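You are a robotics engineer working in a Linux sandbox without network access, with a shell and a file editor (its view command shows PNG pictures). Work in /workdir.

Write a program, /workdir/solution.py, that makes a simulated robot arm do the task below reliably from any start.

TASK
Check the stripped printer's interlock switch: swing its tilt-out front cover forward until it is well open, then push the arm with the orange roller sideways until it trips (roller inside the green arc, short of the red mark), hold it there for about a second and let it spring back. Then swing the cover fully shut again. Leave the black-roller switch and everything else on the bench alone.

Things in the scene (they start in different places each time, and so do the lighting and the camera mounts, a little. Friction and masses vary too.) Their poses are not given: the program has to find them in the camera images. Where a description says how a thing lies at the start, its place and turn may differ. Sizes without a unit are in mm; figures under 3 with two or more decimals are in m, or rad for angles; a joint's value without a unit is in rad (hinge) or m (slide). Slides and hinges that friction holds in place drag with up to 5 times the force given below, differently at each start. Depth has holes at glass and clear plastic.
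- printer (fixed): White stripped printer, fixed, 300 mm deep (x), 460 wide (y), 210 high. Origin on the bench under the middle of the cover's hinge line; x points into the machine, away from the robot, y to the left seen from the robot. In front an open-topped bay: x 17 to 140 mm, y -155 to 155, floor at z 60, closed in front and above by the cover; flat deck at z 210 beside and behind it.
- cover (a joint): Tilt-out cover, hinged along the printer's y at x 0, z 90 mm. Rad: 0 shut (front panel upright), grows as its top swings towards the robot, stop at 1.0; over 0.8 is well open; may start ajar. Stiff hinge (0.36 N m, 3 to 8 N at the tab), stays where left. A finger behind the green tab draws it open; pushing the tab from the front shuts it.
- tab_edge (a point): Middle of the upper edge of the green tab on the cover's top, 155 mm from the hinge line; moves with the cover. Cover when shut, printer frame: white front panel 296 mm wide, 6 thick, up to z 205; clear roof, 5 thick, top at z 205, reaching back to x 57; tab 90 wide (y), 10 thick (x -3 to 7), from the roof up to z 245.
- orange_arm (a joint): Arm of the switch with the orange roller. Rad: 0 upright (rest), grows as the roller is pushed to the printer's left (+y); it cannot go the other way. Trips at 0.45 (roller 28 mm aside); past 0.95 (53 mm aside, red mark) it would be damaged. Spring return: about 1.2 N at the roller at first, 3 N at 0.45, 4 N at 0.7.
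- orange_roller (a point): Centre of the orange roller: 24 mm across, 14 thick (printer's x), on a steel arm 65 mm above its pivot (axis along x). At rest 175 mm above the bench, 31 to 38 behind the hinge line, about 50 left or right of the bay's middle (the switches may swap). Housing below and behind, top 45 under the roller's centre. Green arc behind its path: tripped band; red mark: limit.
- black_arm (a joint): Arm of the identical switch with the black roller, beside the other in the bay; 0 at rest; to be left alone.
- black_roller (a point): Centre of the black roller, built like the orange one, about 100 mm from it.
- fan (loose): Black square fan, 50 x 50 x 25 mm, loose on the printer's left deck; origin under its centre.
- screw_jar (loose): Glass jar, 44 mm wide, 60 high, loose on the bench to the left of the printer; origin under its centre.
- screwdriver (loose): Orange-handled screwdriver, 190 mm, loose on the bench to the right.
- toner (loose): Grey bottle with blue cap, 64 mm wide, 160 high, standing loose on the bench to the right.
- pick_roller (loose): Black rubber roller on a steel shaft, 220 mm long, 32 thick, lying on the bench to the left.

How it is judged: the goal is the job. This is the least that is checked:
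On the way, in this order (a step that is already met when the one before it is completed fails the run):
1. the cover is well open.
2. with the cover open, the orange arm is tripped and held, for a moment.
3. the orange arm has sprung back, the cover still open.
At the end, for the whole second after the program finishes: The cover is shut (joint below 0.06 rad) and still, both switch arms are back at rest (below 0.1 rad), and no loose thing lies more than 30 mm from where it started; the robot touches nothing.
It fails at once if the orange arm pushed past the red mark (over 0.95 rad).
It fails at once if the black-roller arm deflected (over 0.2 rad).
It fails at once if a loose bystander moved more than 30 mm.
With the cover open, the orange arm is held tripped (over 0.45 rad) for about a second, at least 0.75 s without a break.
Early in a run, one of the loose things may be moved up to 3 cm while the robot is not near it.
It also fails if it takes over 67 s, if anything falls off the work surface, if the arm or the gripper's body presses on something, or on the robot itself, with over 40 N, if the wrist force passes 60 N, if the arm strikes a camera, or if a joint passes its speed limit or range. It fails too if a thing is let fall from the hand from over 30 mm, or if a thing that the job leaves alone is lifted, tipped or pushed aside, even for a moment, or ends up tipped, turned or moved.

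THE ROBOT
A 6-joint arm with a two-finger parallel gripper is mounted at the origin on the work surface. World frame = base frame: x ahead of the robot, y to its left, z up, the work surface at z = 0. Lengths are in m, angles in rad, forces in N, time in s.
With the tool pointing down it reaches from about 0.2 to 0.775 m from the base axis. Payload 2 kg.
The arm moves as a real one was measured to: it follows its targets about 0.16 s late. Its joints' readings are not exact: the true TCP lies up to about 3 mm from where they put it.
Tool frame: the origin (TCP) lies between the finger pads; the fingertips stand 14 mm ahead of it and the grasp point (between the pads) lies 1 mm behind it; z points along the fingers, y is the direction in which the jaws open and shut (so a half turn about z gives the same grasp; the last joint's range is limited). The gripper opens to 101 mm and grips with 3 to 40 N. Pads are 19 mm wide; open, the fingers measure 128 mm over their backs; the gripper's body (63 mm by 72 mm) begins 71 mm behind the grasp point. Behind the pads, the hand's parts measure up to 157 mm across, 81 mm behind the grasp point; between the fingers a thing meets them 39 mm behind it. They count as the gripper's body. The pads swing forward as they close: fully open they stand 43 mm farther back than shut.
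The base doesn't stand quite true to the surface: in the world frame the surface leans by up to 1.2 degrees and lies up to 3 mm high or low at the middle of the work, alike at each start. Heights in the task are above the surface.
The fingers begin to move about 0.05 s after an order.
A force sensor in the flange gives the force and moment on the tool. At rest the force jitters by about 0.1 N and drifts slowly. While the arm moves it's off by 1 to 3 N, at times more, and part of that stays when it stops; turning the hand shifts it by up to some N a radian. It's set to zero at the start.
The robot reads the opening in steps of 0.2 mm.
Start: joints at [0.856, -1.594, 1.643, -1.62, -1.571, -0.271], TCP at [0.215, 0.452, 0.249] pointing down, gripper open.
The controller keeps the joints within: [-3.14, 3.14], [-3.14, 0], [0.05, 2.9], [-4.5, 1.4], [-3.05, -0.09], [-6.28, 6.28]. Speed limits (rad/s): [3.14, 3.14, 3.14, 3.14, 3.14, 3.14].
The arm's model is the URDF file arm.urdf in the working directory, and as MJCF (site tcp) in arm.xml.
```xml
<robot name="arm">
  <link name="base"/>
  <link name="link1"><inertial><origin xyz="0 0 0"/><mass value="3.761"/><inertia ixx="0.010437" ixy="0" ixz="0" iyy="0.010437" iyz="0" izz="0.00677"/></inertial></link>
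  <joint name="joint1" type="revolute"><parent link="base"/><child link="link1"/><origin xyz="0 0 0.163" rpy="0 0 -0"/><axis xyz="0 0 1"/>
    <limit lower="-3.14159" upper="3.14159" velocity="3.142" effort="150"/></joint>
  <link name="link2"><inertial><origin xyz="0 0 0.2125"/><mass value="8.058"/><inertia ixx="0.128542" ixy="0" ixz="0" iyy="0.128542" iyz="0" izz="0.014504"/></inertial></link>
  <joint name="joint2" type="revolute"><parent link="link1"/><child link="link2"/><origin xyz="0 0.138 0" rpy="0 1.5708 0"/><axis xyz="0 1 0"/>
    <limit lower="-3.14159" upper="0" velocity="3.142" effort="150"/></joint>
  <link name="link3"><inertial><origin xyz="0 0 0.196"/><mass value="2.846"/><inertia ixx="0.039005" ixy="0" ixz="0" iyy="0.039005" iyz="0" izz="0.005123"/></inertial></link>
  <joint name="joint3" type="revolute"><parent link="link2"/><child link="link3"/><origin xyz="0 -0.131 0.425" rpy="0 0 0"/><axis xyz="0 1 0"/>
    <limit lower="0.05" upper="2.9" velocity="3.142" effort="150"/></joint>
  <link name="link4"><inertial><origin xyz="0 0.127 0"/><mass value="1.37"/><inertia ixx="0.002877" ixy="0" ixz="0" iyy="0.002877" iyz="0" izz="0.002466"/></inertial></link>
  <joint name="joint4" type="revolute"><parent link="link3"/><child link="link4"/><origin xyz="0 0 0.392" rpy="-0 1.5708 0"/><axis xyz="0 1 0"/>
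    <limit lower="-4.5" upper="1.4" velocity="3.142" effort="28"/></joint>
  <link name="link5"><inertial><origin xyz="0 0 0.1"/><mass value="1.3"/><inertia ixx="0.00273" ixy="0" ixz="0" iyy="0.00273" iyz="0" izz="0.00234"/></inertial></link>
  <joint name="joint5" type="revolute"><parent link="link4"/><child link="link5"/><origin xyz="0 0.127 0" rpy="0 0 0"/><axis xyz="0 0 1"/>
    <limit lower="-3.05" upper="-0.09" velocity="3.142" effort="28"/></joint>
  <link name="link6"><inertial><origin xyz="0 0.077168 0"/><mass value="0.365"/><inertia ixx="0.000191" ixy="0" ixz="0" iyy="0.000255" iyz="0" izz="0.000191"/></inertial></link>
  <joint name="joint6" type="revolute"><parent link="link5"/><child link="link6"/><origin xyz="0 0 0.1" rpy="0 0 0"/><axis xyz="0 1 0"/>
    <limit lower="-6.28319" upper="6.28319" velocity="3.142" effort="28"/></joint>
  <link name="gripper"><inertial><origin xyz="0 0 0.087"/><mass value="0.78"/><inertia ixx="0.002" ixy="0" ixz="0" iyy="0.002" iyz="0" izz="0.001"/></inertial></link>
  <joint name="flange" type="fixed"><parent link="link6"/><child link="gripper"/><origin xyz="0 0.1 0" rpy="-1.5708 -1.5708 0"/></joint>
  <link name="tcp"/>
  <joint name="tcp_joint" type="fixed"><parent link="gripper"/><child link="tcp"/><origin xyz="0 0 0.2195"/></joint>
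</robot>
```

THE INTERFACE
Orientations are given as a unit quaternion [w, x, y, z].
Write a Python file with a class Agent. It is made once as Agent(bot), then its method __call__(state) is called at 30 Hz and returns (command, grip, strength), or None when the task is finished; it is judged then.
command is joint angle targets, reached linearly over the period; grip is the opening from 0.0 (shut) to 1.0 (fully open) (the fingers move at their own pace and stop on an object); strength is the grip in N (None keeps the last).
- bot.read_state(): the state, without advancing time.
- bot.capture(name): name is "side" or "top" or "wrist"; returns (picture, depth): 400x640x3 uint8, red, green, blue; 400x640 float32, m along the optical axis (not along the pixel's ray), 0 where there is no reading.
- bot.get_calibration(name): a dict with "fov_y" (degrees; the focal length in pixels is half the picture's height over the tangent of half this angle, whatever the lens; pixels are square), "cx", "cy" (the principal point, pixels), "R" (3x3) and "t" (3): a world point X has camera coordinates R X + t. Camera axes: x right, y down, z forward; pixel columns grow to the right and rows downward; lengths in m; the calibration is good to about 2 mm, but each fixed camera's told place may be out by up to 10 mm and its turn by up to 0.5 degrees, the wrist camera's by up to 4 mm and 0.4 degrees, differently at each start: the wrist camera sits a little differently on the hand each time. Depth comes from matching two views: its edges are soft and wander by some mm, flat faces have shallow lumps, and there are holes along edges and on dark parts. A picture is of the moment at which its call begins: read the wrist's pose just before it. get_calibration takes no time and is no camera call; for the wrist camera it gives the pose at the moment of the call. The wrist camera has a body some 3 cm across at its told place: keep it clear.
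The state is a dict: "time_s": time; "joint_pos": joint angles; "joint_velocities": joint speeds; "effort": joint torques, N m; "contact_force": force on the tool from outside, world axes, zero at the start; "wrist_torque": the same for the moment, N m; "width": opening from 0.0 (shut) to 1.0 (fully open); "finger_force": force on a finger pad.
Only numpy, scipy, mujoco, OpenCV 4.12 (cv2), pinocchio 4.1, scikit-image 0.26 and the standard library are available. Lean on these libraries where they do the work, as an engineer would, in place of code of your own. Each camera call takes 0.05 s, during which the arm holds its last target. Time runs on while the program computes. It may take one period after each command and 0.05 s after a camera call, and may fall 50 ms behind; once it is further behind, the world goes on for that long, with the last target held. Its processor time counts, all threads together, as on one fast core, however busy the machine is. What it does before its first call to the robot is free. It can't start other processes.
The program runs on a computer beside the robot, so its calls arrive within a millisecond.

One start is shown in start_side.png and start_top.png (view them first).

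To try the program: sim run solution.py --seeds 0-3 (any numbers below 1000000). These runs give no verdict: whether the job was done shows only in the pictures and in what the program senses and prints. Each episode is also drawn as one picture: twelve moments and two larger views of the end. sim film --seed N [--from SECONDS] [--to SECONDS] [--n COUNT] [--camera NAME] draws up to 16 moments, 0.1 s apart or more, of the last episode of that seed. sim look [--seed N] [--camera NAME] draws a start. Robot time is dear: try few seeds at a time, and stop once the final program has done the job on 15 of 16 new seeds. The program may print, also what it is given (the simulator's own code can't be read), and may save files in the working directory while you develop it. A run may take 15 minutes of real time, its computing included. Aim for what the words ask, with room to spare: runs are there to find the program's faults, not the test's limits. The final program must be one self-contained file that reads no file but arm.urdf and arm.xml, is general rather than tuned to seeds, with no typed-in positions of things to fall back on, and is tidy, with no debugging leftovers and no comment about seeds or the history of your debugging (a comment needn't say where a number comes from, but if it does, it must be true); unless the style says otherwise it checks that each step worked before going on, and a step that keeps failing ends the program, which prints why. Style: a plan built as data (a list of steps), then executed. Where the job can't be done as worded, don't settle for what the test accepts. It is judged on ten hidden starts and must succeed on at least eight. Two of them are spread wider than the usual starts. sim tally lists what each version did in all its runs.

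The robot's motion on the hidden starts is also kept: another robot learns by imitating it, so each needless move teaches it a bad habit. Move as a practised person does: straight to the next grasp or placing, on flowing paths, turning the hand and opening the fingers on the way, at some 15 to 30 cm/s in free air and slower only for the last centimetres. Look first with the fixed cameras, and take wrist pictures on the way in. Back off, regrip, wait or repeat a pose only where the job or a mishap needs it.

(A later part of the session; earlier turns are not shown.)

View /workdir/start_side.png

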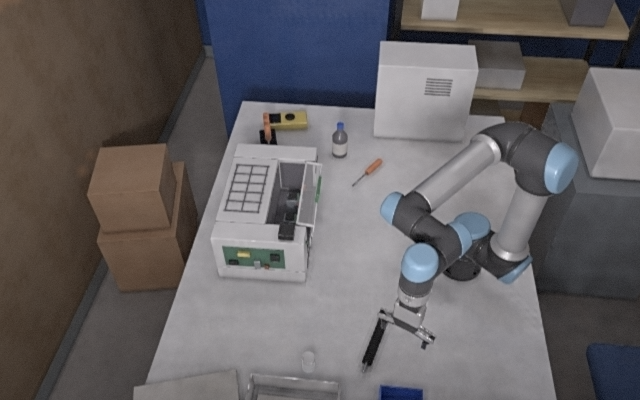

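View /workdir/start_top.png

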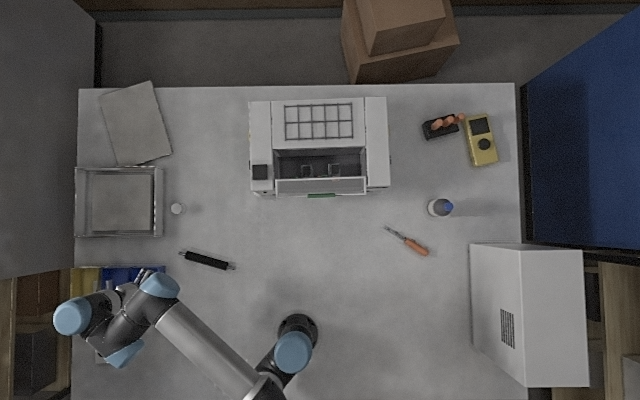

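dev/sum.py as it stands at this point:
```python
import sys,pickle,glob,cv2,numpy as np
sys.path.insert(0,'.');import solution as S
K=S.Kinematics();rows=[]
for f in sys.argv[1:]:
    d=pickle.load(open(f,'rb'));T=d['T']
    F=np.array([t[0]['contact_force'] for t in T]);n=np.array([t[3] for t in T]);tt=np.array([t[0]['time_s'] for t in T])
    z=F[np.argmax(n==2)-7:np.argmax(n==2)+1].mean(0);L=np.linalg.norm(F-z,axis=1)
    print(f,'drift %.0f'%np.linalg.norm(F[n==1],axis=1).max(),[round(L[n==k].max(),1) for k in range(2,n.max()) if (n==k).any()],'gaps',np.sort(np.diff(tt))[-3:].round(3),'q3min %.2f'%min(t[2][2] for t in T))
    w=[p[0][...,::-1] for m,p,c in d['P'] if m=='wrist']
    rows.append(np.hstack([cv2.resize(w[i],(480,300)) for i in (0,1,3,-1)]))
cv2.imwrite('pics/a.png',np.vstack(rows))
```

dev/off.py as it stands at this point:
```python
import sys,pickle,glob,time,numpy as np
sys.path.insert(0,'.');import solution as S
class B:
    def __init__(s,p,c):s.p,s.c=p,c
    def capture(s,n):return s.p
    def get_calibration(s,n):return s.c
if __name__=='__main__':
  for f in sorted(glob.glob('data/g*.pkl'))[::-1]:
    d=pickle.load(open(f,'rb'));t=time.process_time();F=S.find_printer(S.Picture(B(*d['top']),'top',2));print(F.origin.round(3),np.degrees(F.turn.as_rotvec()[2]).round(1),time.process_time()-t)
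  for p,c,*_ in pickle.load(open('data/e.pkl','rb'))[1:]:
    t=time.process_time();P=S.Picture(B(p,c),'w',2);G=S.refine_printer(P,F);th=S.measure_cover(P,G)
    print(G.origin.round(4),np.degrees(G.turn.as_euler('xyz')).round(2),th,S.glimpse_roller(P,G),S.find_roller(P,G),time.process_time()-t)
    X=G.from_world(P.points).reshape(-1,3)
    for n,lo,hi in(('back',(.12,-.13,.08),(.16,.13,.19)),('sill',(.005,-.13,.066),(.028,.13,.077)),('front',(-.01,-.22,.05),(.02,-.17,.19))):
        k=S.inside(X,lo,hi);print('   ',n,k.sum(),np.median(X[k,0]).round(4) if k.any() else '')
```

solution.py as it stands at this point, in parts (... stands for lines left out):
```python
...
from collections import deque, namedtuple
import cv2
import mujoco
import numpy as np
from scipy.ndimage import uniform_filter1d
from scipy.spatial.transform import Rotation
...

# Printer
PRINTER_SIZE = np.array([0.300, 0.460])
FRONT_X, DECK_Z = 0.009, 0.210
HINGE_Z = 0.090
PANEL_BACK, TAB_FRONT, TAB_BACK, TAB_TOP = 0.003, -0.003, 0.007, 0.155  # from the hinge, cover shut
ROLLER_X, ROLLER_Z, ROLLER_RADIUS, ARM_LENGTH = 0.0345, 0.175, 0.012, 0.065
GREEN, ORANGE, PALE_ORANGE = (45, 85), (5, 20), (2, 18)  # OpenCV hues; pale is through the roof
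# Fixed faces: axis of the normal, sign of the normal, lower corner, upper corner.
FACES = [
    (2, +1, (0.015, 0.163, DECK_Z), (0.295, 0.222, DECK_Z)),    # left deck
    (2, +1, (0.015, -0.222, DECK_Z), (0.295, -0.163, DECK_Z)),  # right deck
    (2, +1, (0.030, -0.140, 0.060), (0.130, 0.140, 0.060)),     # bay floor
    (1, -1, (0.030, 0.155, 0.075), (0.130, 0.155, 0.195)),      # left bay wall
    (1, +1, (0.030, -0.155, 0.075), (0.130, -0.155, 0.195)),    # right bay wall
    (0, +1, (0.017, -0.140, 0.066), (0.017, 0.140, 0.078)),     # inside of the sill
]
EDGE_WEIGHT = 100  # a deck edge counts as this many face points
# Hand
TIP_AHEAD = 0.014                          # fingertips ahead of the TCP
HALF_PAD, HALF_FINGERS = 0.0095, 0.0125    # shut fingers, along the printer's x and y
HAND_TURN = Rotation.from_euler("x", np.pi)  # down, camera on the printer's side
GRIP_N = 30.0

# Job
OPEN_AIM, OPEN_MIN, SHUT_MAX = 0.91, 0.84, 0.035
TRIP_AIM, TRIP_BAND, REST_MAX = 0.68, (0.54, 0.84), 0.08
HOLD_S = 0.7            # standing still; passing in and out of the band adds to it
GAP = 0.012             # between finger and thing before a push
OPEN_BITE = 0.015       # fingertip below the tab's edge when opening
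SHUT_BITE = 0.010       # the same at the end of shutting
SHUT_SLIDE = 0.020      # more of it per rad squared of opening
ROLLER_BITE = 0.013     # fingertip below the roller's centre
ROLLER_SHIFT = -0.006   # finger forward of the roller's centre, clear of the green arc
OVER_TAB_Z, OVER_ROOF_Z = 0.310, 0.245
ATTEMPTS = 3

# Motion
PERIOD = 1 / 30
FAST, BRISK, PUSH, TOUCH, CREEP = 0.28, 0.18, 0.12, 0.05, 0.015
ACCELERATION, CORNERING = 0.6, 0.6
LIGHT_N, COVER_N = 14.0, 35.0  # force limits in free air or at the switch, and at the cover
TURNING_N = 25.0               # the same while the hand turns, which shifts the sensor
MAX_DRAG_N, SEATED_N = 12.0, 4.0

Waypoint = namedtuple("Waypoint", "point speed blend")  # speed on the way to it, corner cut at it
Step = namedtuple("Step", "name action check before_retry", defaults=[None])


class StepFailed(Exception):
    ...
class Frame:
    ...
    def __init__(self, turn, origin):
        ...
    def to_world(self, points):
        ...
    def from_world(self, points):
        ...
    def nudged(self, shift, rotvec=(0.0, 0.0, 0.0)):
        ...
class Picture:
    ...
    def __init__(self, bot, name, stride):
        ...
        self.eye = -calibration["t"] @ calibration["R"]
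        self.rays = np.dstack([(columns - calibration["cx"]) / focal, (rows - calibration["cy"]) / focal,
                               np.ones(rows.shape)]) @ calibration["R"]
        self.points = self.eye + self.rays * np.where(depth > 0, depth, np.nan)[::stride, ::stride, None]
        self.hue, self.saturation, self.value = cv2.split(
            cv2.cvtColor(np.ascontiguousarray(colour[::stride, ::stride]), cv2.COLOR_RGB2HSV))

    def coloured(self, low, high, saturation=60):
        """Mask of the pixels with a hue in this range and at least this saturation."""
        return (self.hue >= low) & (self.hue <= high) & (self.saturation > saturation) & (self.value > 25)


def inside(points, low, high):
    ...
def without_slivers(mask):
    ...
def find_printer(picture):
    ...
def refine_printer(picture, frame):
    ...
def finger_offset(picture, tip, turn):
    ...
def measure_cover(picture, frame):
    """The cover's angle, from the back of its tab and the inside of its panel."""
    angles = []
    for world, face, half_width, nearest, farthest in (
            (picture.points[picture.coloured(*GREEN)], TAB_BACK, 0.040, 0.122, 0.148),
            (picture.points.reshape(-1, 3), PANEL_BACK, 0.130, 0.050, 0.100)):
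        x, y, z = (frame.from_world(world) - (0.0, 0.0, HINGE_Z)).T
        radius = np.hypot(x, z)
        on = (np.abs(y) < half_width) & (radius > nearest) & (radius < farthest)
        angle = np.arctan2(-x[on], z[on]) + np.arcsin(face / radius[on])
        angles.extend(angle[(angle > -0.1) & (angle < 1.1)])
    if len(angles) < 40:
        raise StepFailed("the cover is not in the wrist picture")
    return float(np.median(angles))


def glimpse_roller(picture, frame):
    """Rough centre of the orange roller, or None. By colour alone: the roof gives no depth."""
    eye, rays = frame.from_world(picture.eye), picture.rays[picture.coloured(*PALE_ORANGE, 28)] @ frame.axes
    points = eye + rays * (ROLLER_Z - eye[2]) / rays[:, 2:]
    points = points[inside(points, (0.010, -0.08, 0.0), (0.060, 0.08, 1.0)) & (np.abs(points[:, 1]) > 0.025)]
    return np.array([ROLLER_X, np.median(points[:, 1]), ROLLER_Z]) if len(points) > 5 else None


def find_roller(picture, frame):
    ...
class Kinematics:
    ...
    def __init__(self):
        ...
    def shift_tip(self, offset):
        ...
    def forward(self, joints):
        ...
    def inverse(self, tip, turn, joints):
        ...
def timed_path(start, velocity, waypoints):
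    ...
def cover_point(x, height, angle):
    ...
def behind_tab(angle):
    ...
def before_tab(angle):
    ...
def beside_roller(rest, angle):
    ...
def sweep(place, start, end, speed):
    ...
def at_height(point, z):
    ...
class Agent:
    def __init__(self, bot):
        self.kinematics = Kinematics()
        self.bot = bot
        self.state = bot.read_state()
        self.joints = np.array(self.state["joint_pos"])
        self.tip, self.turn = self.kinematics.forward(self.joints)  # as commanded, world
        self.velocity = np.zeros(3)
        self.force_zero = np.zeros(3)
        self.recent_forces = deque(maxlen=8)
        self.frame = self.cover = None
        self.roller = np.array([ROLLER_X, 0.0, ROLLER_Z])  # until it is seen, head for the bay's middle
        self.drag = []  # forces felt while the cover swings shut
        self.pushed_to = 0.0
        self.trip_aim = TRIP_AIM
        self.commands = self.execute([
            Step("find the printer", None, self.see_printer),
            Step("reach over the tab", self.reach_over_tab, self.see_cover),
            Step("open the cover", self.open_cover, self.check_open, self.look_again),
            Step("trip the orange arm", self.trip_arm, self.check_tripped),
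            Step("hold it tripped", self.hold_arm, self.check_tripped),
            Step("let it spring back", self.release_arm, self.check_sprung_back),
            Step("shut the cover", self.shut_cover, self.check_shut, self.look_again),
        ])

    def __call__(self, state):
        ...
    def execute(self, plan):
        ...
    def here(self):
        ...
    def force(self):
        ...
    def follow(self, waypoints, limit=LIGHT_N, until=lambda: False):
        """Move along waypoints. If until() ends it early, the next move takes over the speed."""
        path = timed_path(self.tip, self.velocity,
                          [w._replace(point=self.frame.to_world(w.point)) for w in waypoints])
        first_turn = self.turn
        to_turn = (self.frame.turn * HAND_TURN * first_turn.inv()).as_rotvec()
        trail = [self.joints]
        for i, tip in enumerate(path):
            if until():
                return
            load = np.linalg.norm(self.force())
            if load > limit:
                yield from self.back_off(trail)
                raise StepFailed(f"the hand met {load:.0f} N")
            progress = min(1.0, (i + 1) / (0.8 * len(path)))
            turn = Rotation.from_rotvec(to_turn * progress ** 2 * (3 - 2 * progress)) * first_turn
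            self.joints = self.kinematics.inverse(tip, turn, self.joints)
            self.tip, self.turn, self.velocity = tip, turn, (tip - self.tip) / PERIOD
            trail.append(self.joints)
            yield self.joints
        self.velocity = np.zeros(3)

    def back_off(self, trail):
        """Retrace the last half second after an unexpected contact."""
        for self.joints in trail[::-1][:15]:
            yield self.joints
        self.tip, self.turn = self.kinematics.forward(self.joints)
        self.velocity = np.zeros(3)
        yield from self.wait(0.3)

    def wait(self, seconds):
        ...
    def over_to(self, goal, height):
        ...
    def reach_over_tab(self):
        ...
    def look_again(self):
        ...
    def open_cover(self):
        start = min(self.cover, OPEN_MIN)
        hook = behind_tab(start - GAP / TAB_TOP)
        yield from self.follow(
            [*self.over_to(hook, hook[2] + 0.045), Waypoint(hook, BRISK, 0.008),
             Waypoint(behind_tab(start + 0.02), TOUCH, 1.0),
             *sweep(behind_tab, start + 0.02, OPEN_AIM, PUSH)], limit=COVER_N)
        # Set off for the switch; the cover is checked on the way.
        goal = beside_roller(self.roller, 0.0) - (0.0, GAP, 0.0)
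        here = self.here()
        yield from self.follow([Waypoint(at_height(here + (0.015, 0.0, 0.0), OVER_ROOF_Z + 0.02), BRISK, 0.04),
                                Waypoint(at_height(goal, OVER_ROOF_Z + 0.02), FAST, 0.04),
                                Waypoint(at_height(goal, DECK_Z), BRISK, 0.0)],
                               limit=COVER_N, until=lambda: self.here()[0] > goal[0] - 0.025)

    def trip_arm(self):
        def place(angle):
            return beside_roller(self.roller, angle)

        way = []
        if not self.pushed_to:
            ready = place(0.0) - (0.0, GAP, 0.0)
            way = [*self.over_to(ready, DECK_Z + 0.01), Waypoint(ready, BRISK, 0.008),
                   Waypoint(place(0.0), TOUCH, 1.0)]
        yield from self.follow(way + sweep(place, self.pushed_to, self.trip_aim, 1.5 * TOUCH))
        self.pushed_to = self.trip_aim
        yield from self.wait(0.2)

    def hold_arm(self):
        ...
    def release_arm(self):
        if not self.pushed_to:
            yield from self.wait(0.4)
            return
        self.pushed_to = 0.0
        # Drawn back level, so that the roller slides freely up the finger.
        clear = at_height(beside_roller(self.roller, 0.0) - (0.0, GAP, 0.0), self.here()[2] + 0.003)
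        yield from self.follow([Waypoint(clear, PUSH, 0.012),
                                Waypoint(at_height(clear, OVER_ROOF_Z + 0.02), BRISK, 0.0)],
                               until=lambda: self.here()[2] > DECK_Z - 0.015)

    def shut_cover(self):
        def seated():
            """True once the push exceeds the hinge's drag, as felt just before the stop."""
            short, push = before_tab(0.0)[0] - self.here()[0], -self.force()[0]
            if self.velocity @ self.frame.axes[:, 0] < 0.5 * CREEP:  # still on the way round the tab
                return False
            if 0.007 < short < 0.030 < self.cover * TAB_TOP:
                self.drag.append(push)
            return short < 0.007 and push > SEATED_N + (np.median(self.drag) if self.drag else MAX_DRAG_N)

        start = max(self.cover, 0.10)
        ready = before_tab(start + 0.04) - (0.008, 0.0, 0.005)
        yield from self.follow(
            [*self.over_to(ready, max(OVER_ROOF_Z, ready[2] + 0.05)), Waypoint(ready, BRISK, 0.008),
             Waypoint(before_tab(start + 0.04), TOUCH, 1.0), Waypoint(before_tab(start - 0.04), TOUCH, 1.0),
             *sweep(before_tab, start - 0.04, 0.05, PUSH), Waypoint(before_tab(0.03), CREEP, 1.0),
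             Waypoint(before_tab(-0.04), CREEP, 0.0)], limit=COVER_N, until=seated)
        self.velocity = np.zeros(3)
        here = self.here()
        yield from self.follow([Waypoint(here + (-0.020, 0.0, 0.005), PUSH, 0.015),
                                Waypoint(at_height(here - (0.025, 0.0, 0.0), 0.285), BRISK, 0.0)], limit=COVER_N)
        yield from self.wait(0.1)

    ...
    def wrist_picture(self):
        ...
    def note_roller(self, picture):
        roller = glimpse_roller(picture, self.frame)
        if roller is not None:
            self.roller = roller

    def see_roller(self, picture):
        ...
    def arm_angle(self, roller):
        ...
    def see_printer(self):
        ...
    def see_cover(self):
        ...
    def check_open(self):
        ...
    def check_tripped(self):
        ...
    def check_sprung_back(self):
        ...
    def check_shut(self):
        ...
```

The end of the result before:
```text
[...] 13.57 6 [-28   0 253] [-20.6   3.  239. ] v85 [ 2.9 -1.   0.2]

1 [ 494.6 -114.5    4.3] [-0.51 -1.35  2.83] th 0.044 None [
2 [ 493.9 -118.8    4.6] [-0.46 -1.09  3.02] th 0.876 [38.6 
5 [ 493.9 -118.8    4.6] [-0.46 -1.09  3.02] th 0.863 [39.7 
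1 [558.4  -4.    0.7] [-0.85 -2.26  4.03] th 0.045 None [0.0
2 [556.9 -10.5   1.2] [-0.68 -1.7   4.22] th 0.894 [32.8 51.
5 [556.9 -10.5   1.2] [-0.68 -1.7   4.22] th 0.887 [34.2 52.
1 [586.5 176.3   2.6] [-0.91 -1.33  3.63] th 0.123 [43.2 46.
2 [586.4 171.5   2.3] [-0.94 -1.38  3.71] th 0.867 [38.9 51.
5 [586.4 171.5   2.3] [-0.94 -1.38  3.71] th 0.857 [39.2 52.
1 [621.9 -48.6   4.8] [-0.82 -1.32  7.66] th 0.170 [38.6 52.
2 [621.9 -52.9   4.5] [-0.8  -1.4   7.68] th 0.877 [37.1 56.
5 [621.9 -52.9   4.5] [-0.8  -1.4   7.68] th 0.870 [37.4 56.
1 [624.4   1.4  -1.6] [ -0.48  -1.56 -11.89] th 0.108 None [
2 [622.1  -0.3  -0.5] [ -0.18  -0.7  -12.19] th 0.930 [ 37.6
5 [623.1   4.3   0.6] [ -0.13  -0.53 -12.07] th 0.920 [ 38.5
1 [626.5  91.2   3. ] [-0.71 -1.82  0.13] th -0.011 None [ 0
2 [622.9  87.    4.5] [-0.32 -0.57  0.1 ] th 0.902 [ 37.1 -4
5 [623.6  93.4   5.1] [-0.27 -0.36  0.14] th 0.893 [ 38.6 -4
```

```bash
cd /workdir; python - <<'E'
s=open('solution.py').read()
def rep(a,b):
    global s
    assert s.count(a)==1,a
    s=s.replace(a,b)
rep("= 0.91, 0.84","= 0.92, 0.84")
rep("0.05, 0.015\n","0.05, 0.012\n")
rep('''        self.velocity = np.zeros(3)
        here = self.here()
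''','''        self.stop_at(self.state["joint_pos"])  # the lagging arm would press on towards its last target
        here = self.here()
''')
rep("0.285), BRISK, 0.0)], limit=COVER_N)","0.285), BRISK, 0.0)], limit=LEAVING_N)")
rep("limit=COVER_N, until=lambda: self.here()[0] > goal[0]","limit=LEAVING_N, until=lambda: self.here()[0] > goal[0]")
rep("MAX_DRAG_N, SEATED_N = 12.0, 4.0","LEAVING_N = 45.0               # the same when drawing away from a push\nMAX_DRAG_N, SEATED_N = 12.0, 4.0  # the hinge's greatest drag, and the rise that means shut")
rep('''        for self.joints in trail[::-1][:15]:
            yield self.joints
        self.tip, self.turn = self.kinematics.forward(self.joints)
        self.velocity = np.zeros(3)
        yield from self.wait(0.3)
''','''        for joints in trail[::-1][:15]:
            self.stop_at(joints)
            yield self.joints
        yield from self.wait(0.3)

    def stop_at(self, joints):
        self.joints, self.velocity = np.array(joints), np.zeros(3)
        self.tip, self.turn = self.kinematics.forward(self.joints)
''')
# the rough sighting only chooses where to look from
rep('''"""Rough centre of the orange roller, or None. By colour alone: the roof gives no depth."""''','''"""Rough y of the orange roller, or None. By colour alone: the roof gives no depth."""''')
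rep("return np.array([ROLLER_X, np.median(points[:, 1]), ROLLER_Z]) if","return np.median(points[:, 1]) if")
rep('''        self.frame = self.cover = None
        self.roller = np.array([ROLLER_X, 0.0, ROLLER_Z])  # until it is seen, head for the bay's middle
''','''        self.frame = self.cover = self.roller = None
        self.view_y = 0.0  # where along the bay to look for the roller
''')
rep("goal = beside_roller(self.roller, 0.0) - (0.0, GAP, 0.0)","goal = beside_roller(np.array([ROLLER_X, self.view_y, ROLLER_Z]), 0.0) - (0.0, GAP, 0.0)")
rep('''        roller = glimpse_roller(picture, self.frame)
        if roller is not None:
            self.roller = roller
''','''        y = glimpse_roller(picture, self.frame)
        if y is not None:
            self.view_y = y
''')
rep('''        self.pushed_to = 0.0
        self.trip_aim''','''        self.pushed_to = 0.0  # angle at which the finger is placed to hold the switch arm
        self.trip_aim''')
rep("        if not self.pushed_to:\n            yield from self.wait(0.4)","        if not self.pushed_to:  # already let go: give it time to settle\n            yield from self.wait(0.4)")
open('solution.py','w').write(s)
E
cat > dev/fault.py <<'E'

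_A0=Agent
class Agent(_A0):
    n=m=0
    def open_cover(s):
        global OPEN_AIM
        s.n+=1;OPEN_AIM=.92 if s.n>1 else .6
        s.trip_aim=.4
        yield from super().open_cover()
    def follow(s,w,limit=LIGHT_N,until=lambda:False):
        if until.__name__=='seated' and not s.m:
            s.m=1;u=until;until=lambda:u() or (s.velocity@s.frame.axes[:,0]>.02 and s.here()[0]>-.022)
        yield from super().follow(w,limit,until)
E
rm data/r_*; cat solution.py dev/fault.py dev/tail.py > dev/run.py; sim run dev/run.py --seeds 10-10; python dev/sum.py data/r_*; sed -n '/^class Agent/,$p' solution.py; awk 'length>120' solution.py
```

```text
seed 10: ran (23.43 s)
  peaks (forces smoothed over 0.04 s; joint_speed as a share of its limit): {'wrist_N': 13.52, 'joint_speed': 0.27}
  printed:
      0.0 s  find the printer: at [ 0.612 -0.057] m, turned -0.18 rad
      2.6 s  reach over the tab: cover at 0.03 rad
      5.2 s  open the cover, attempt 1: the cover is only at 0.60 rad
      9.5 s  open the cover: cover at 0.91 rad, roller at [ 0.035 -0.044] m
     11.2 s  trip the orange arm, attempt 1: the arm is at 0.38 rad
     11.9 s  trip the orange arm: arm at 0.68 rad
     12.4 s  hold it tripped: arm at 0.69 rad
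     13.4 s  let it spring back: arm at 0.00 rad
     17.7 s  shut the cover, attempt 1: the cover is still at 0.12 rad
     22.1 s  shut the cover: cover at 0.002 rad
    Done.
    /workdir/data/r_622_-65.pkl
seed 10 drawn, picture: /workdir/pics/film_21_10.png
1 run
data/r_622_-65.pkl drift 3 [np.float64(7.0), np.float64(2.3), np.float64(6.1), np.float64(3.4), np.float64(4.3), np.float64(4.2), np.float64(4.2), np.float64(5.7), np.float64(1.9), np.float64(14.8)] gaps [0.083 0.083 0.083] q3min 1.01
class Agent:
    def __init__(self, bot):
        self.kinematics = Kinematics()
        self.bot = bot
        self.state = bot.read_state()
        self.joints = np.array(self.state["joint_pos"])
        self.tip, self.turn = self.kinematics.forward(self.joints)  # as commanded, world
        self.velocity = np.zeros(3)
        self.force_zero = np.zeros(3)
        self.recent_forces = deque(maxlen=8)
        self.frame = self.cover = self.roller = None
        self.view_y = 0.0  # where along the bay to look for the roller
        self.drag = []  # forces felt while the cover swings shut
        self.pushed_to = 0.0  # angle at which the finger is placed to hold the switch arm
        self.trip_aim = TRIP_AIM
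        self.commands = self.execute([
            Step("find the printer", None, self.see_printer),
            Step("reach over the tab", self.reach_over_tab, self.see_cover),
            Step("open the cover", self.open_cover, self.check_open, self.look_again),
            Step("trip the orange arm", self.trip_arm, self.check_tripped),
            Step("hold it tripped", self.hold_arm, self.check_tripped),
            Step("let it spring back", self.release_arm, self.check_sprung_back),
            Step("shut the cover", self.shut_cover, self.check_shut, self.look_again),
        ])

    def __call__(self, state):
        self.state = state
        self.recent_forces.append(np.array(state["contact_force"]))
        joints = next(self.commands, None)
        return None if joints is None else (joints, 0.0, GRIP_N)

    def execute(self, plan):
        for step in plan:
            for attempt in range(1, ATTEMPTS + 1):
                try:
                    if attempt > 1 and step.before_retry:
                        yield from step.before_retry()
                    if step.action:
                        yield from step.action()
                    print(f"{self.state['time_s']:5.1f} s  {step.name}: {step.check()}")
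                    break
                except StepFailed as failure:
                    print(f"{self.state['time_s']:5.1f} s  {step.name}, attempt {attempt}: {failure}")
            else:
                print(f"Stopped: could not {step.name}.")
                return
        print("Done.")

    # Moving

    def here(self):
        return self.frame.from_world(self.tip)

    def force(self):
        """Force on the tool along the printer's axes."""
        return (self.state["contact_force"] - self.force_zero) @ self.frame.axes

    def follow(self, waypoints, limit=LIGHT_N, until=lambda: False):
        """Move along waypoints. If until() ends it early, the next move takes over the speed."""
        path = timed_path(self.tip, self.velocity,
                          [w._replace(point=self.frame.to_world(w.point)) for w in waypoints])
        first_turn = self.turn
        to_turn = (self.frame.turn * HAND_TURN * first_turn.inv()).as_rotvec()
        trail = [self.joints]
        for i, tip in enumerate(path):
            if until():
                return
            load = np.linalg.norm(self.force())
            if load > limit:
                yield from self.back_off(trail)
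                raise StepFailed(f"the hand met {load:.0f} N")
            progress = min(1.0, (i + 1) / (0.8 * len(path)))
            turn = Rotation.from_rotvec(to_turn * progress ** 2 * (3 - 2 * progress)) * first_turn
            self.joints = self.kinematics.inverse(tip, turn, self.joints)
            self.tip, self.turn, self.velocity = tip, turn, (tip - self.tip) / PERIOD
            trail.append(self.joints)
            yield self.joints
        self.velocity = np.zeros(3)

    def back_off(self, trail):
        """Retrace the last half second after an unexpected contact."""
        for joints in trail[::-1][:15]:
            self.stop_at(joints)
            yield self.joints
        yield from self.wait(0.3)

    def stop_at(self, joints):
        self.joints, self.velocity = np.array(joints), np.zeros(3)
        self.tip, self.turn = self.kinematics.forward(self.joints)

    def wait(self, seconds):
        for _ in range(round(seconds / PERIOD)):
            yield self.joints

    def over_to(self, goal, height):
        """Waypoints up to a clear height, across, and down towards goal."""
        here = self.here()
        if np.linalg.norm((goal - here)[:2]) < 0.008:
            return []
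        up = [Waypoint(at_height(here, height), BRISK, 0.035)] if here[2] < height - 0.02 else []
        return up + [Waypoint(at_height(goal, height), FAST, 0.035)]

    # Actions

    def reach_over_tab(self):
        here, goal = self.here(), behind_tab(0.0) + (GAP, 0.0, 0.0)
        over = at_height(goal, OVER_TAB_Z + 0.015)
        yield from self.follow([Waypoint(at_height(0.7 * here + 0.3 * goal, over[2]), FAST, 0.12),
                                Waypoint(over, FAST, 0.06),
                                Waypoint(at_height(goal, 0.265), BRISK, 0.0)],
                               limit=TURNING_N, until=lambda: np.linalg.norm(self.here() - over) < 0.03)

    def look_again(self):
        view = at_height(behind_tab(0.0), OVER_TAB_Z)
        yield from self.follow([*self.over_to(view, OVER_TAB_Z - 0.02), Waypoint(view, BRISK, 0.0)], limit=COVER_N)
        yield from self.wait(0.3)
        self.see_cover()

    def open_cover(self):
        start = min(self.cover, OPEN_MIN)
        hook = behind_tab(start - GAP / TAB_TOP)
        yield from self.follow(
            [*self.over_to(hook, hook[2] + 0.045), Waypoint(hook, BRISK, 0.008),
             Waypoint(behind_tab(start + 0.02), TOUCH, 1.0),
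             *sweep(behind_tab, start + 0.02, OPEN_AIM, PUSH)], limit=COVER_N)
        # Set off for the switch; the cover is checked on the way.
        goal = beside_roller(np.array([ROLLER_X, self.view_y, ROLLER_Z]), 0.0) - (0.0, GAP, 0.0)
        here = self.here()
        yield from self.follow([Waypoint(at_height(here + (0.015, 0.0, 0.0), OVER_ROOF_Z + 0.02), BRISK, 0.04),
                                Waypoint(at_height(goal, OVER_ROOF_Z + 0.02), FAST, 0.04),
                                Waypoint(at_height(goal, DECK_Z), BRISK, 0.0)],
                               limit=LEAVING_N, until=lambda: self.here()[0] > goal[0] - 0.025)

    def trip_arm(self):
        def place(angle):
            return beside_roller(self.roller, angle)

        way = []
        if not self.pushed_to:
            ready = place(0.0) - (0.0, GAP, 0.0)
            way = [*self.over_to(ready, DECK_Z + 0.01), Waypoint(ready, BRISK, 0.008),
                   Waypoint(place(0.0), TOUCH, 1.0)]
        yield from self.follow(way + sweep(place, self.pushed_to, self.trip_aim, 1.5 * TOUCH))
        self.pushed_to = self.trip_aim
        yield from self.wait(0.2)

    def hold_arm(self):
        if self.pushed_to != self.trip_aim:
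            yield from self.trip_arm()
        yield from self.wait(HOLD_S - 0.2)

    def release_arm(self):
        if not self.pushed_to:  # already let go: give it time to settle
            yield from self.wait(0.4)
            return
        self.pushed_to = 0.0
        # Drawn back level, so that the roller slides freely up the finger.
        clear = at_height(beside_roller(self.roller, 0.0) - (0.0, GAP, 0.0), self.here()[2] + 0.003)
        yield from self.follow([Waypoint(clear, PUSH, 0.012),
                                Waypoint(at_height(clear, OVER_ROOF_Z + 0.02), BRISK, 0.0)],
                               until=lambda: self.here()[2] > DECK_Z - 0.015)

    def shut_cover(self):
        def seated():
            """True once the push exceeds the hinge's drag, as felt just before the stop."""
            short, push = before_tab(0.0)[0] - self.here()[0], -self.force()[0]
            if self.velocity @ self.frame.axes[:, 0] < 0.5 * CREEP:  # still on the way round the tab
                return False
            if 0.007 < short < 0.030 < self.cover * TAB_TOP:
                self.drag.append(push)
            return short < 0.007 and push > SEATED_N + (np.median(self.drag) if self.drag else MAX_DRAG_N)

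        start = max(self.cover, 0.10)
        ready = before_tab(start + 0.04) - (0.008, 0.0, 0.005)
        yield from self.follow(
            [*self.over_to(ready, max(OVER_ROOF_Z, ready[2] + 0.05)), Waypoint(ready, BRISK, 0.008),
             Waypoint(before_tab(start + 0.04), TOUCH, 1.0), Waypoint(before_tab(start - 0.04), TOUCH, 1.0),
             *sweep(before_tab, start - 0.04, 0.05, PUSH), Waypoint(before_tab(0.03), CREEP, 1.0),
             Waypoint(before_tab(-0.04), CREEP, 0.0)], limit=COVER_N, until=seated)
        self.stop_at(self.state["joint_pos"])  # the lagging arm would press on towards its last target
        here = self.here()
        yield from self.follow([Waypoint(here + (-0.020, 0.0, 0.005), PUSH, 0.015),
                                Waypoint(at_height(here - (0.025, 0.0, 0.0), 0.285), BRISK, 0.0)], limit=LEAVING_N)
        yield from self.wait(0.1)

    # Checks

    def wrist_picture(self):
        return Picture(self.bot, "wrist", 2)

    def note_roller(self, picture):
        y = glimpse_roller(picture, self.frame)
        if y is not None:
            self.view_y = y

    def see_roller(self, picture):
        roller = find_roller(picture, self.frame)
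        if roller is None:
            raise StepFailed("the orange roller is not in the wrist picture")
        return roller

    def arm_angle(self, roller):
        return np.arcsin(np.clip((roller[1] - self.roller[1]) / ARM_LENGTH, -1.0, 1.0))

    def see_printer(self):
        picture = Picture(self.bot, "top", 1)
        self.frame = find_printer(picture)
        self.note_roller(picture)
        return f"at {self.frame.origin[:2].round(3)} m, turned {self.frame.turn.as_rotvec()[2]:.2f} rad"

    def see_cover(self):
        hand = self.kinematics.forward(self.bot.read_state()["joint_pos"])
        picture = self.wrist_picture()
        self.frame = refine_printer(picture, self.frame)
        self.cover = measure_cover(picture, self.frame)
        self.note_roller(picture)
        # Steering the fingers as the camera sees them cancels the error of its mount.
        self.kinematics.shift_tip(finger_offset(picture, *hand))
        self.tip, self.turn = self.kinematics.forward(self.joints)
        self.force_zero = np.mean(self.recent_forces, axis=0)
        return f"cover at {self.cover:.2f} rad"

    def check_open(self):
        picture = self.wrist_picture()
        self.frame = refine_printer(picture, self.frame)
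        self.cover = measure_cover(picture, self.frame)
        if self.cover < OPEN_MIN:
            raise StepFailed(f"the cover is only at {self.cover:.2f} rad")
        self.roller = self.see_roller(picture)
        return f"cover at {self.cover:.2f} rad, roller at {self.roller[:2].round(3)} m"

    def check_tripped(self):
        roller = self.see_roller(self.wrist_picture())
        angle = self.arm_angle(roller)
        if TRIP_BAND[0] < angle < TRIP_BAND[1]:
            return f"arm at {angle:.2f} rad"
        if angle < REST_MAX:  # missed it: start afresh from where it is seen now
            self.roller, self.pushed_to = roller, 0.0
        else:
            self.trip_aim = min(self.trip_aim + TRIP_AIM - angle, TRIP_BAND[1])
        raise StepFailed(f"the arm is at {angle:.2f} rad")

    def check_sprung_back(self):
        angle = self.arm_angle(self.see_roller(self.wrist_picture()))
        if abs(angle) > REST_MAX:
            raise StepFailed(f"the arm stays at {angle:.2f} rad")
        return f"arm at {angle:.2f} rad"

    def check_shut(self):
        self.cover = measure_cover(self.wrist_picture(), self.frame)
        if self.cover > SHUT_MAX:
            raise StepFailed(f"the cover is still at {self.cover:.2f} rad")
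        return f"cover at {self.cover:.3f} rad"
```

```bash
cd /workdir; sim run solution.py --seeds 1000-1007 | grep -vE 'let it|reach over' | cut -c1-130
```

```text
seed 1000: ran (15.42 s)
  peaks (forces smoothed over 0.04 s; joint_speed as a share of its limit): {'wrist_N': 13.28, 'joint_speed': 0.22}
  printed:
      0.0 s  find the printer: at [ 0.492 -0.011] m, turned 0.23 rad
      5.4 s  open the cover: cover at 0.89 rad, roller at [ 0.035 -0.043] m
      7.3 s  trip the orange arm: arm at 0.67 rad
      7.9 s  hold it tripped: arm at 0.68 rad
     14.1 s  shut the cover: cover at -0.007 rad
    Done.
seed 1001: ran (15.95 s)
  peaks (forces smoothed over 0.04 s; joint_speed as a share of its limit): {'wrist_N': 12.5, 'joint_speed': 0.22}
  printed:
      0.0 s  find the printer: at [ 0.53  -0.124] m, turned 0.15 rad
      5.9 s  open the cover: cover at 0.91 rad, roller at [ 0.033 -0.051] m
      7.8 s  trip the orange arm: arm at 0.67 rad
      8.4 s  hold it tripped: arm at 0.68 rad
     14.6 s  shut the cover: cover at -0.003 rad
    Done.
seed 1002: ran (15.38 s)
  peaks (forces smoothed over 0.04 s; joint_speed as a share of its limit): {'wrist_N': 14.14, 'joint_speed': 0.22}
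  printed:
      0.0 s  find the printer: at [ 0.5   -0.004] m, turned -0.07 rad
      5.4 s  open the cover: cover at 0.88 rad, roller at [0.037 0.051] m
      7.3 s  trip the orange arm: arm at 0.67 rad
      7.9 s  hold it tripped: arm at 0.68 rad
     14.0 s  shut the cover: cover at -0.009 rad
    Done.
seed 1003: ran (24.68 s)
  peaks (forces smoothed over 0.04 s; joint_speed as a share of its limit): {'wrist_N': 11.94, 'joint_speed': 0.24}
  printed:
      0.0 s  find the printer: at [ 0.562 -0.164] m, turned 0.13 rad
      6.1 s  open the cover: cover at 0.92 rad, roller at [ 0.038 -0.047] m
      8.1 s  trip the orange arm: arm at 0.68 rad
      8.6 s  hold it tripped: arm at 0.68 rad
     14.8 s  shut the cover, attempt 1: the cover is not in the wrist picture
     19.1 s  shut the cover, attempt 2: the cover is not in the wrist picture
     23.3 s  shut the cover, attempt 3: the cover is not in the wrist picture
    Stopped: could not shut the cover.
seed 1004: ran (15.58 s)
  peaks (forces smoothed over 0.04 s; joint_speed as a share of its limit): {'wrist_N': 12.56, 'joint_speed': 0.21}
  printed:
      0.0 s  find the printer: at [ 0.561 -0.069] m, turned -0.05 rad
      5.6 s  open the cover: cover at 0.89 rad, roller at [0.036 0.055] m
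      7.5 s  trip the orange arm: arm at 0.67 rad
      8.1 s  hold it tripped: arm at 0.69 rad
     14.2 s  shut the cover: cover at -0.008 rad
    Done.
seed 1005: ran (15.95 s)
  peaks (forces smoothed over 0.04 s; joint_speed as a share of its limit): {'wrist_N': 14.32, 'joint_speed': 0.23}
  printed:
      0.0 s  find the printer: at [ 0.472 -0.156] m, turned 0.17 rad
      6.0 s  open the cover: cover at 0.90 rad, roller at [ 0.035 -0.047] m
      7.9 s  trip the orange arm: arm at 0.67 rad
      8.4 s  hold it tripped: arm at 0.68 rad
     14.6 s  shut the cover: cover at -0.002 rad
    Done.
seed 1006: ran (15.75 s)
  peaks (forces smoothed over 0.04 s; joint_speed as a share of its limit): {'wrist_N': 15.67, 'joint_speed': 0.21}
  printed:
      0.0 s  find the printer: at [ 0.533 -0.03 ] m, turned 0.07 rad
      5.7 s  open the cover: cover at 0.93 rad, roller at [ 0.037 -0.048] m
      7.6 s  trip the orange arm: arm at 0.67 rad
      8.2 s  hold it tripped: arm at 0.68 rad
     14.4 s  shut the cover: cover at -0.002 rad
    Done.
seed 1007: ran (15.08 s)
  peaks (forces smoothed over 0.04 s; joint_speed as a share of its limit): {'wrist_N': 14.64, 'joint_speed': 0.22}
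  printed:
      0.0 s  find the printer: at [0.487 0.09 ] m, turned 0.04 rad
      5.1 s  open the cover: cover at 0.90 rad, roller at [0.036 0.056] m
      7.0 s  trip the orange arm: arm at 0.66 rad
      7.5 s  hold it tripped: arm at 0.67 rad
     13.7 s  shut the cover: cover at -0.012 rad
    Done.
seed 1000 drawn, picture: /workdir/pics/film_29_1000.png
seed 1001 drawn, picture: /workdir/pics/film_29_1001.png
seed 1002 drawn, picture: /workdir/pics/film_29_1002.png
seed 1003 drawn, picture: /workdir/pics/film_29_1003.png
seed 1004 drawn, picture: /workdir/pics/film_29_1004.png
seed 1005 drawn, picture: /workdir/pics/film_29_1005.png
seed 1006 drawn, picture: /workdir/pics/film_29_1006.png
seed 1007 drawn, picture: /workdir/pics/film_29_1007.png
8 run
```

```bash
cd /workdir; mkdir -p old; mv data/r_* old/; cat solution.py dev/tail.py > dev/run.py; sim run dev/run.py --seeds 1003-1003 | tail -8; python - <<'E'
import sys,pickle,glob,cv2,numpy as np
sys.path[:0]=['.','dev'];import solution as S;from off import B
d=pickle.load(open(glob.glob('data/r_*')[0],'rb'));o=[]
for i in (1,6):
    n,p,c=d['P'][i];P=S.Picture(B(p,c),'w',1);m=P.coloured(*S.GREEN)
    X=(P.points-d['o'])@d['R'];print(m.sum(),np.isfinite(X[m,0]).sum(),np.nanpercentile(X[m],(5,50,95),axis=0).round(3),np.median(P.saturation[m]),np.median(P.value[m]))
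    o.append(np.hstack([p[0][...,::-1],np.dstack([m*255]*3).astype('uint8'),cv2.applyColorMap(np.clip(p[1]*500,0,255).astype('uint8'),cv2.COLORMAP_TURBO)]))
cv2.imwrite('pics/a.png',np.vstack(o))
E
```

View /workdir/pics/a.png

```text
      9.5 s  let it spring back: arm at -0.01 rad
     14.8 s  shut the cover, attempt 1: the cover is not in the wrist picture
     19.1 s  shut the cover, attempt 2: the cover is not in the wrist picture
     23.3 s  shut the cover, attempt 3: the cover is not in the wrist picture
    Stopped: could not shut the cover.
    /workdir/data/r_566_-172.pkl
seed 1003 drawn, picture: /workdir/pics/film_30_1003.png
1 run
1343 1330 [[-0.004 -0.032  0.23 ]
 [ 0.001  0.012  0.243]
 [ 0.003  0.043  0.245]] 68.0 92.0
2363 2346 [[-0.    -0.036  0.241]
 [ 0.004  0.003  0.244]
 [ 0.008  0.041  0.245]] 73.0 93.0
```

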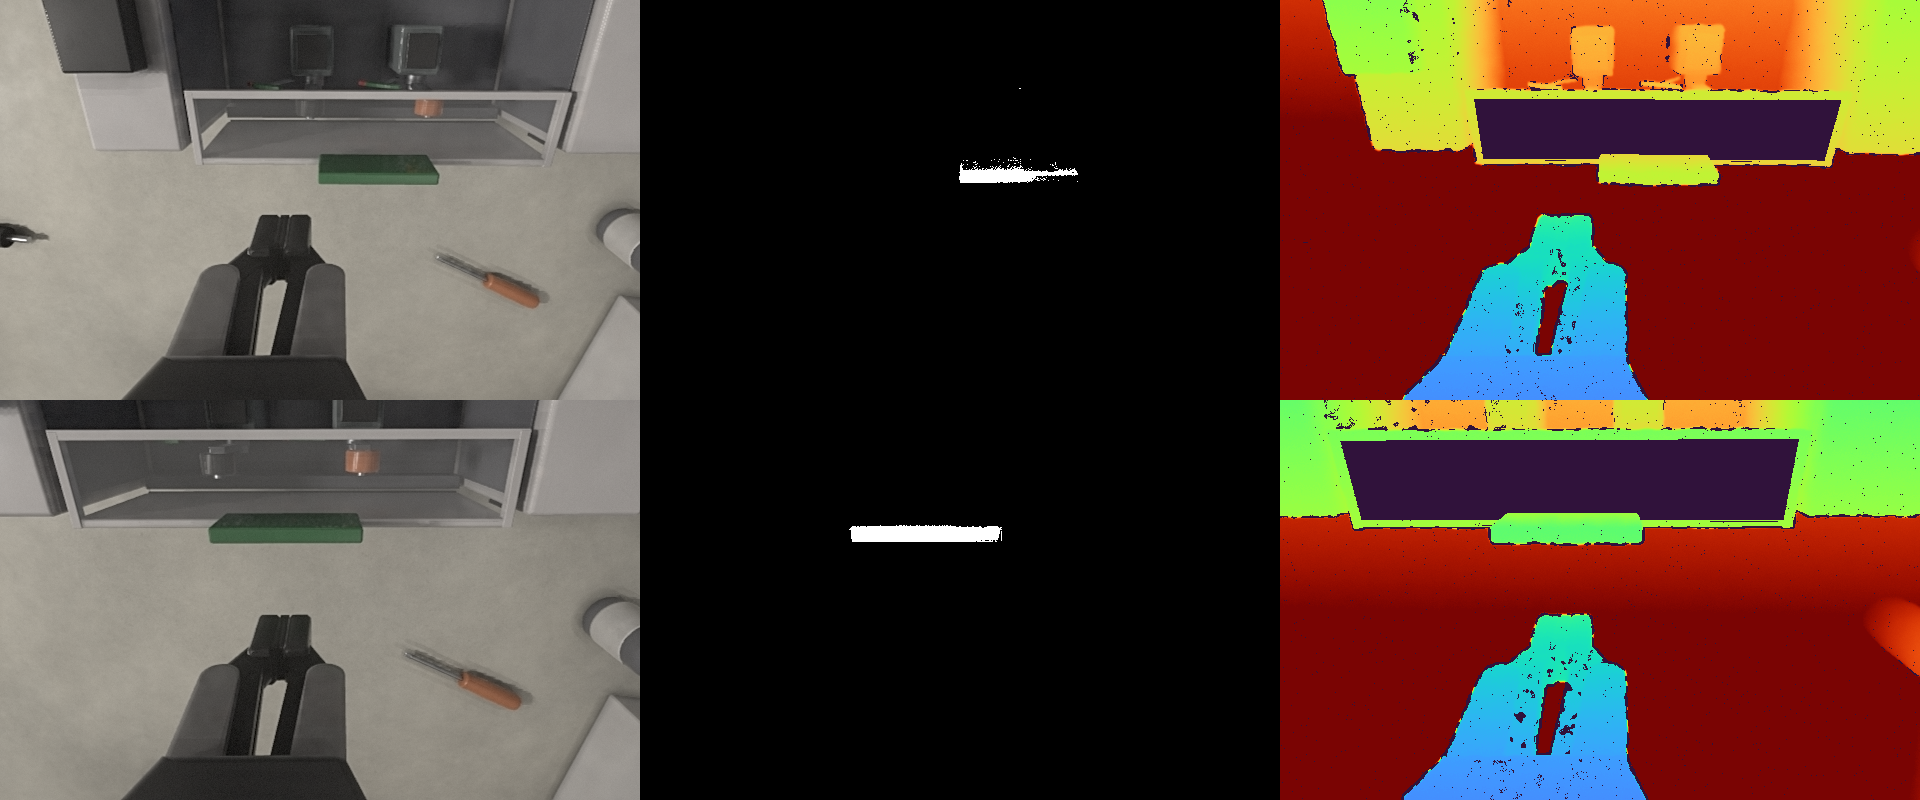

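```bash
cd /workdir; python - <<'E'
s=open('solution.py').read()
def rep(a,b):
    global s
    assert s.count(a)==1,a
    s=s.replace(a,b)
a=s.index("    angles = []\n");b=s.index("        on = (np.abs(y)")
s=s[:a]+'''    x, y, z = (frame.from_world(picture.points.reshape(-1, 3)) - (0.0, 0.0, HINGE_Z)).T
    radius = np.hypot(x, z)
    angles = []
    for face, half_width, nearest, farthest in ((TAB_BACK, 0.040, 0.134, 0.150), (PANEL_BACK, 0.130, 0.050, 0.100)):
'''+s[b:]
rep("GREEN, ORANGE, PALE_ORANGE = (45, 85), (5, 20), (2, 18)  # OpenCV hues; pale is through the roof","ORANGE, PALE_ORANGE = (3, 22, 45), (2, 18, 28)  # OpenCV hue range and least saturation; pale through the roof")
rep("coloured(*PALE_ORANGE, 28)","coloured(*PALE_ORANGE)")
rep("saturation=60","saturation")
rep("if len(angles) < 40:","if len(angles) < 25:")
open('solution.py','w').write(s)
E
python - <<'E'
import sys,pickle,glob,cv2,numpy as np
sys.path[:0]=['.','dev'];import solution as S;from off import B
from scipy.spatial.transform import Rotation as R
for f in glob.glob('data/r_*')+glob.glob('old/r_*'):
    d=pickle.load(open(f,'rb'));F=S.Frame(R.from_matrix(d['R']),d['o']);print(f)
    for i,(n,p,c) in enumerate(d['P']):
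        if i==0 or i>8:continue
        P=S.Picture(B(p,c),'w',2);X=F.from_world(P.points);r=np.hypot(X[...,0],X[...,2]-.09)
        nt=((r>.134)&(r<.15)&(abs(X[...,1])<.04)&(X[...,0]<.02)&(X[...,2]>.15)).sum()
        ro=S.find_roller(P,F);t=''
        if ro is not None:
            k=(S.without_slivers(P.coloured(*S.ORANGE))>0)&(np.linalg.norm(X-ro,axis=2)<.03)
            t='%s n%d hue%s sat%s val%s'%((ro[:2]*1e3).round(1),k.sum(),np.percentile(P.hue[k],(10,90)),np.percentile(P.saturation[k],(10,50)).round(),np.percentile(P.value[k],10).round())
        print('  ',i,'%.3f'%S.measure_cover(P,F),nt,t)
E
```

```text
data/r_566_-172.pkl
   1 0.031 213 
   2 0.906 39 [ 37.8 -47.1] n197 hue[ 9. 10.] sat[ 81. 117.] val102.0
   3 0.895 0 [39.1 -6.4] n434 hue[10. 13.] sat[ 79. 124.] val64.0
   4 0.895 1 [38.8 -6.1] n439 hue[10. 13.] sat[ 79. 124.] val64.0
   5 0.894 3 [ 39. -48.] n399 hue[ 9. 11.] sat[ 81. 120.] val91.0
   6 -0.004 234 
   7 -0.005 262 
   8 -0.005 225 
old/r_622_-65.pkl
   1 0.048 206 
   2 0.613 73 [ 33.2 -43.9] n207 hue[8. 9.] sat[ 79. 114.] val89.0
   3 0.606 76 [ 34.2 -43.9] n145 hue[8. 9.] sat[ 71. 110.] val87.0
   4 0.908 24 [ 34.  -44.3] n197 hue[8. 9.] sat[ 87. 117.] val96.0
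   5 0.899 1 [ 35.  -20.2] n463 hue[ 8. 12.] sat[ 79. 119.] val59.0
   6 0.899 0 [35.3 -3.2] n428 hue[ 9. 13.] sat[ 79. 123.] val63.0
   7 0.899 0 [35.5 -2.9] n428 hue[ 9. 13.] sat[ 80. 122.] val61.0
   8 0.898 1 [ 34.8 -44.2] n396 hue[ 8. 10.] sat[ 79. 120.] val83.0
```

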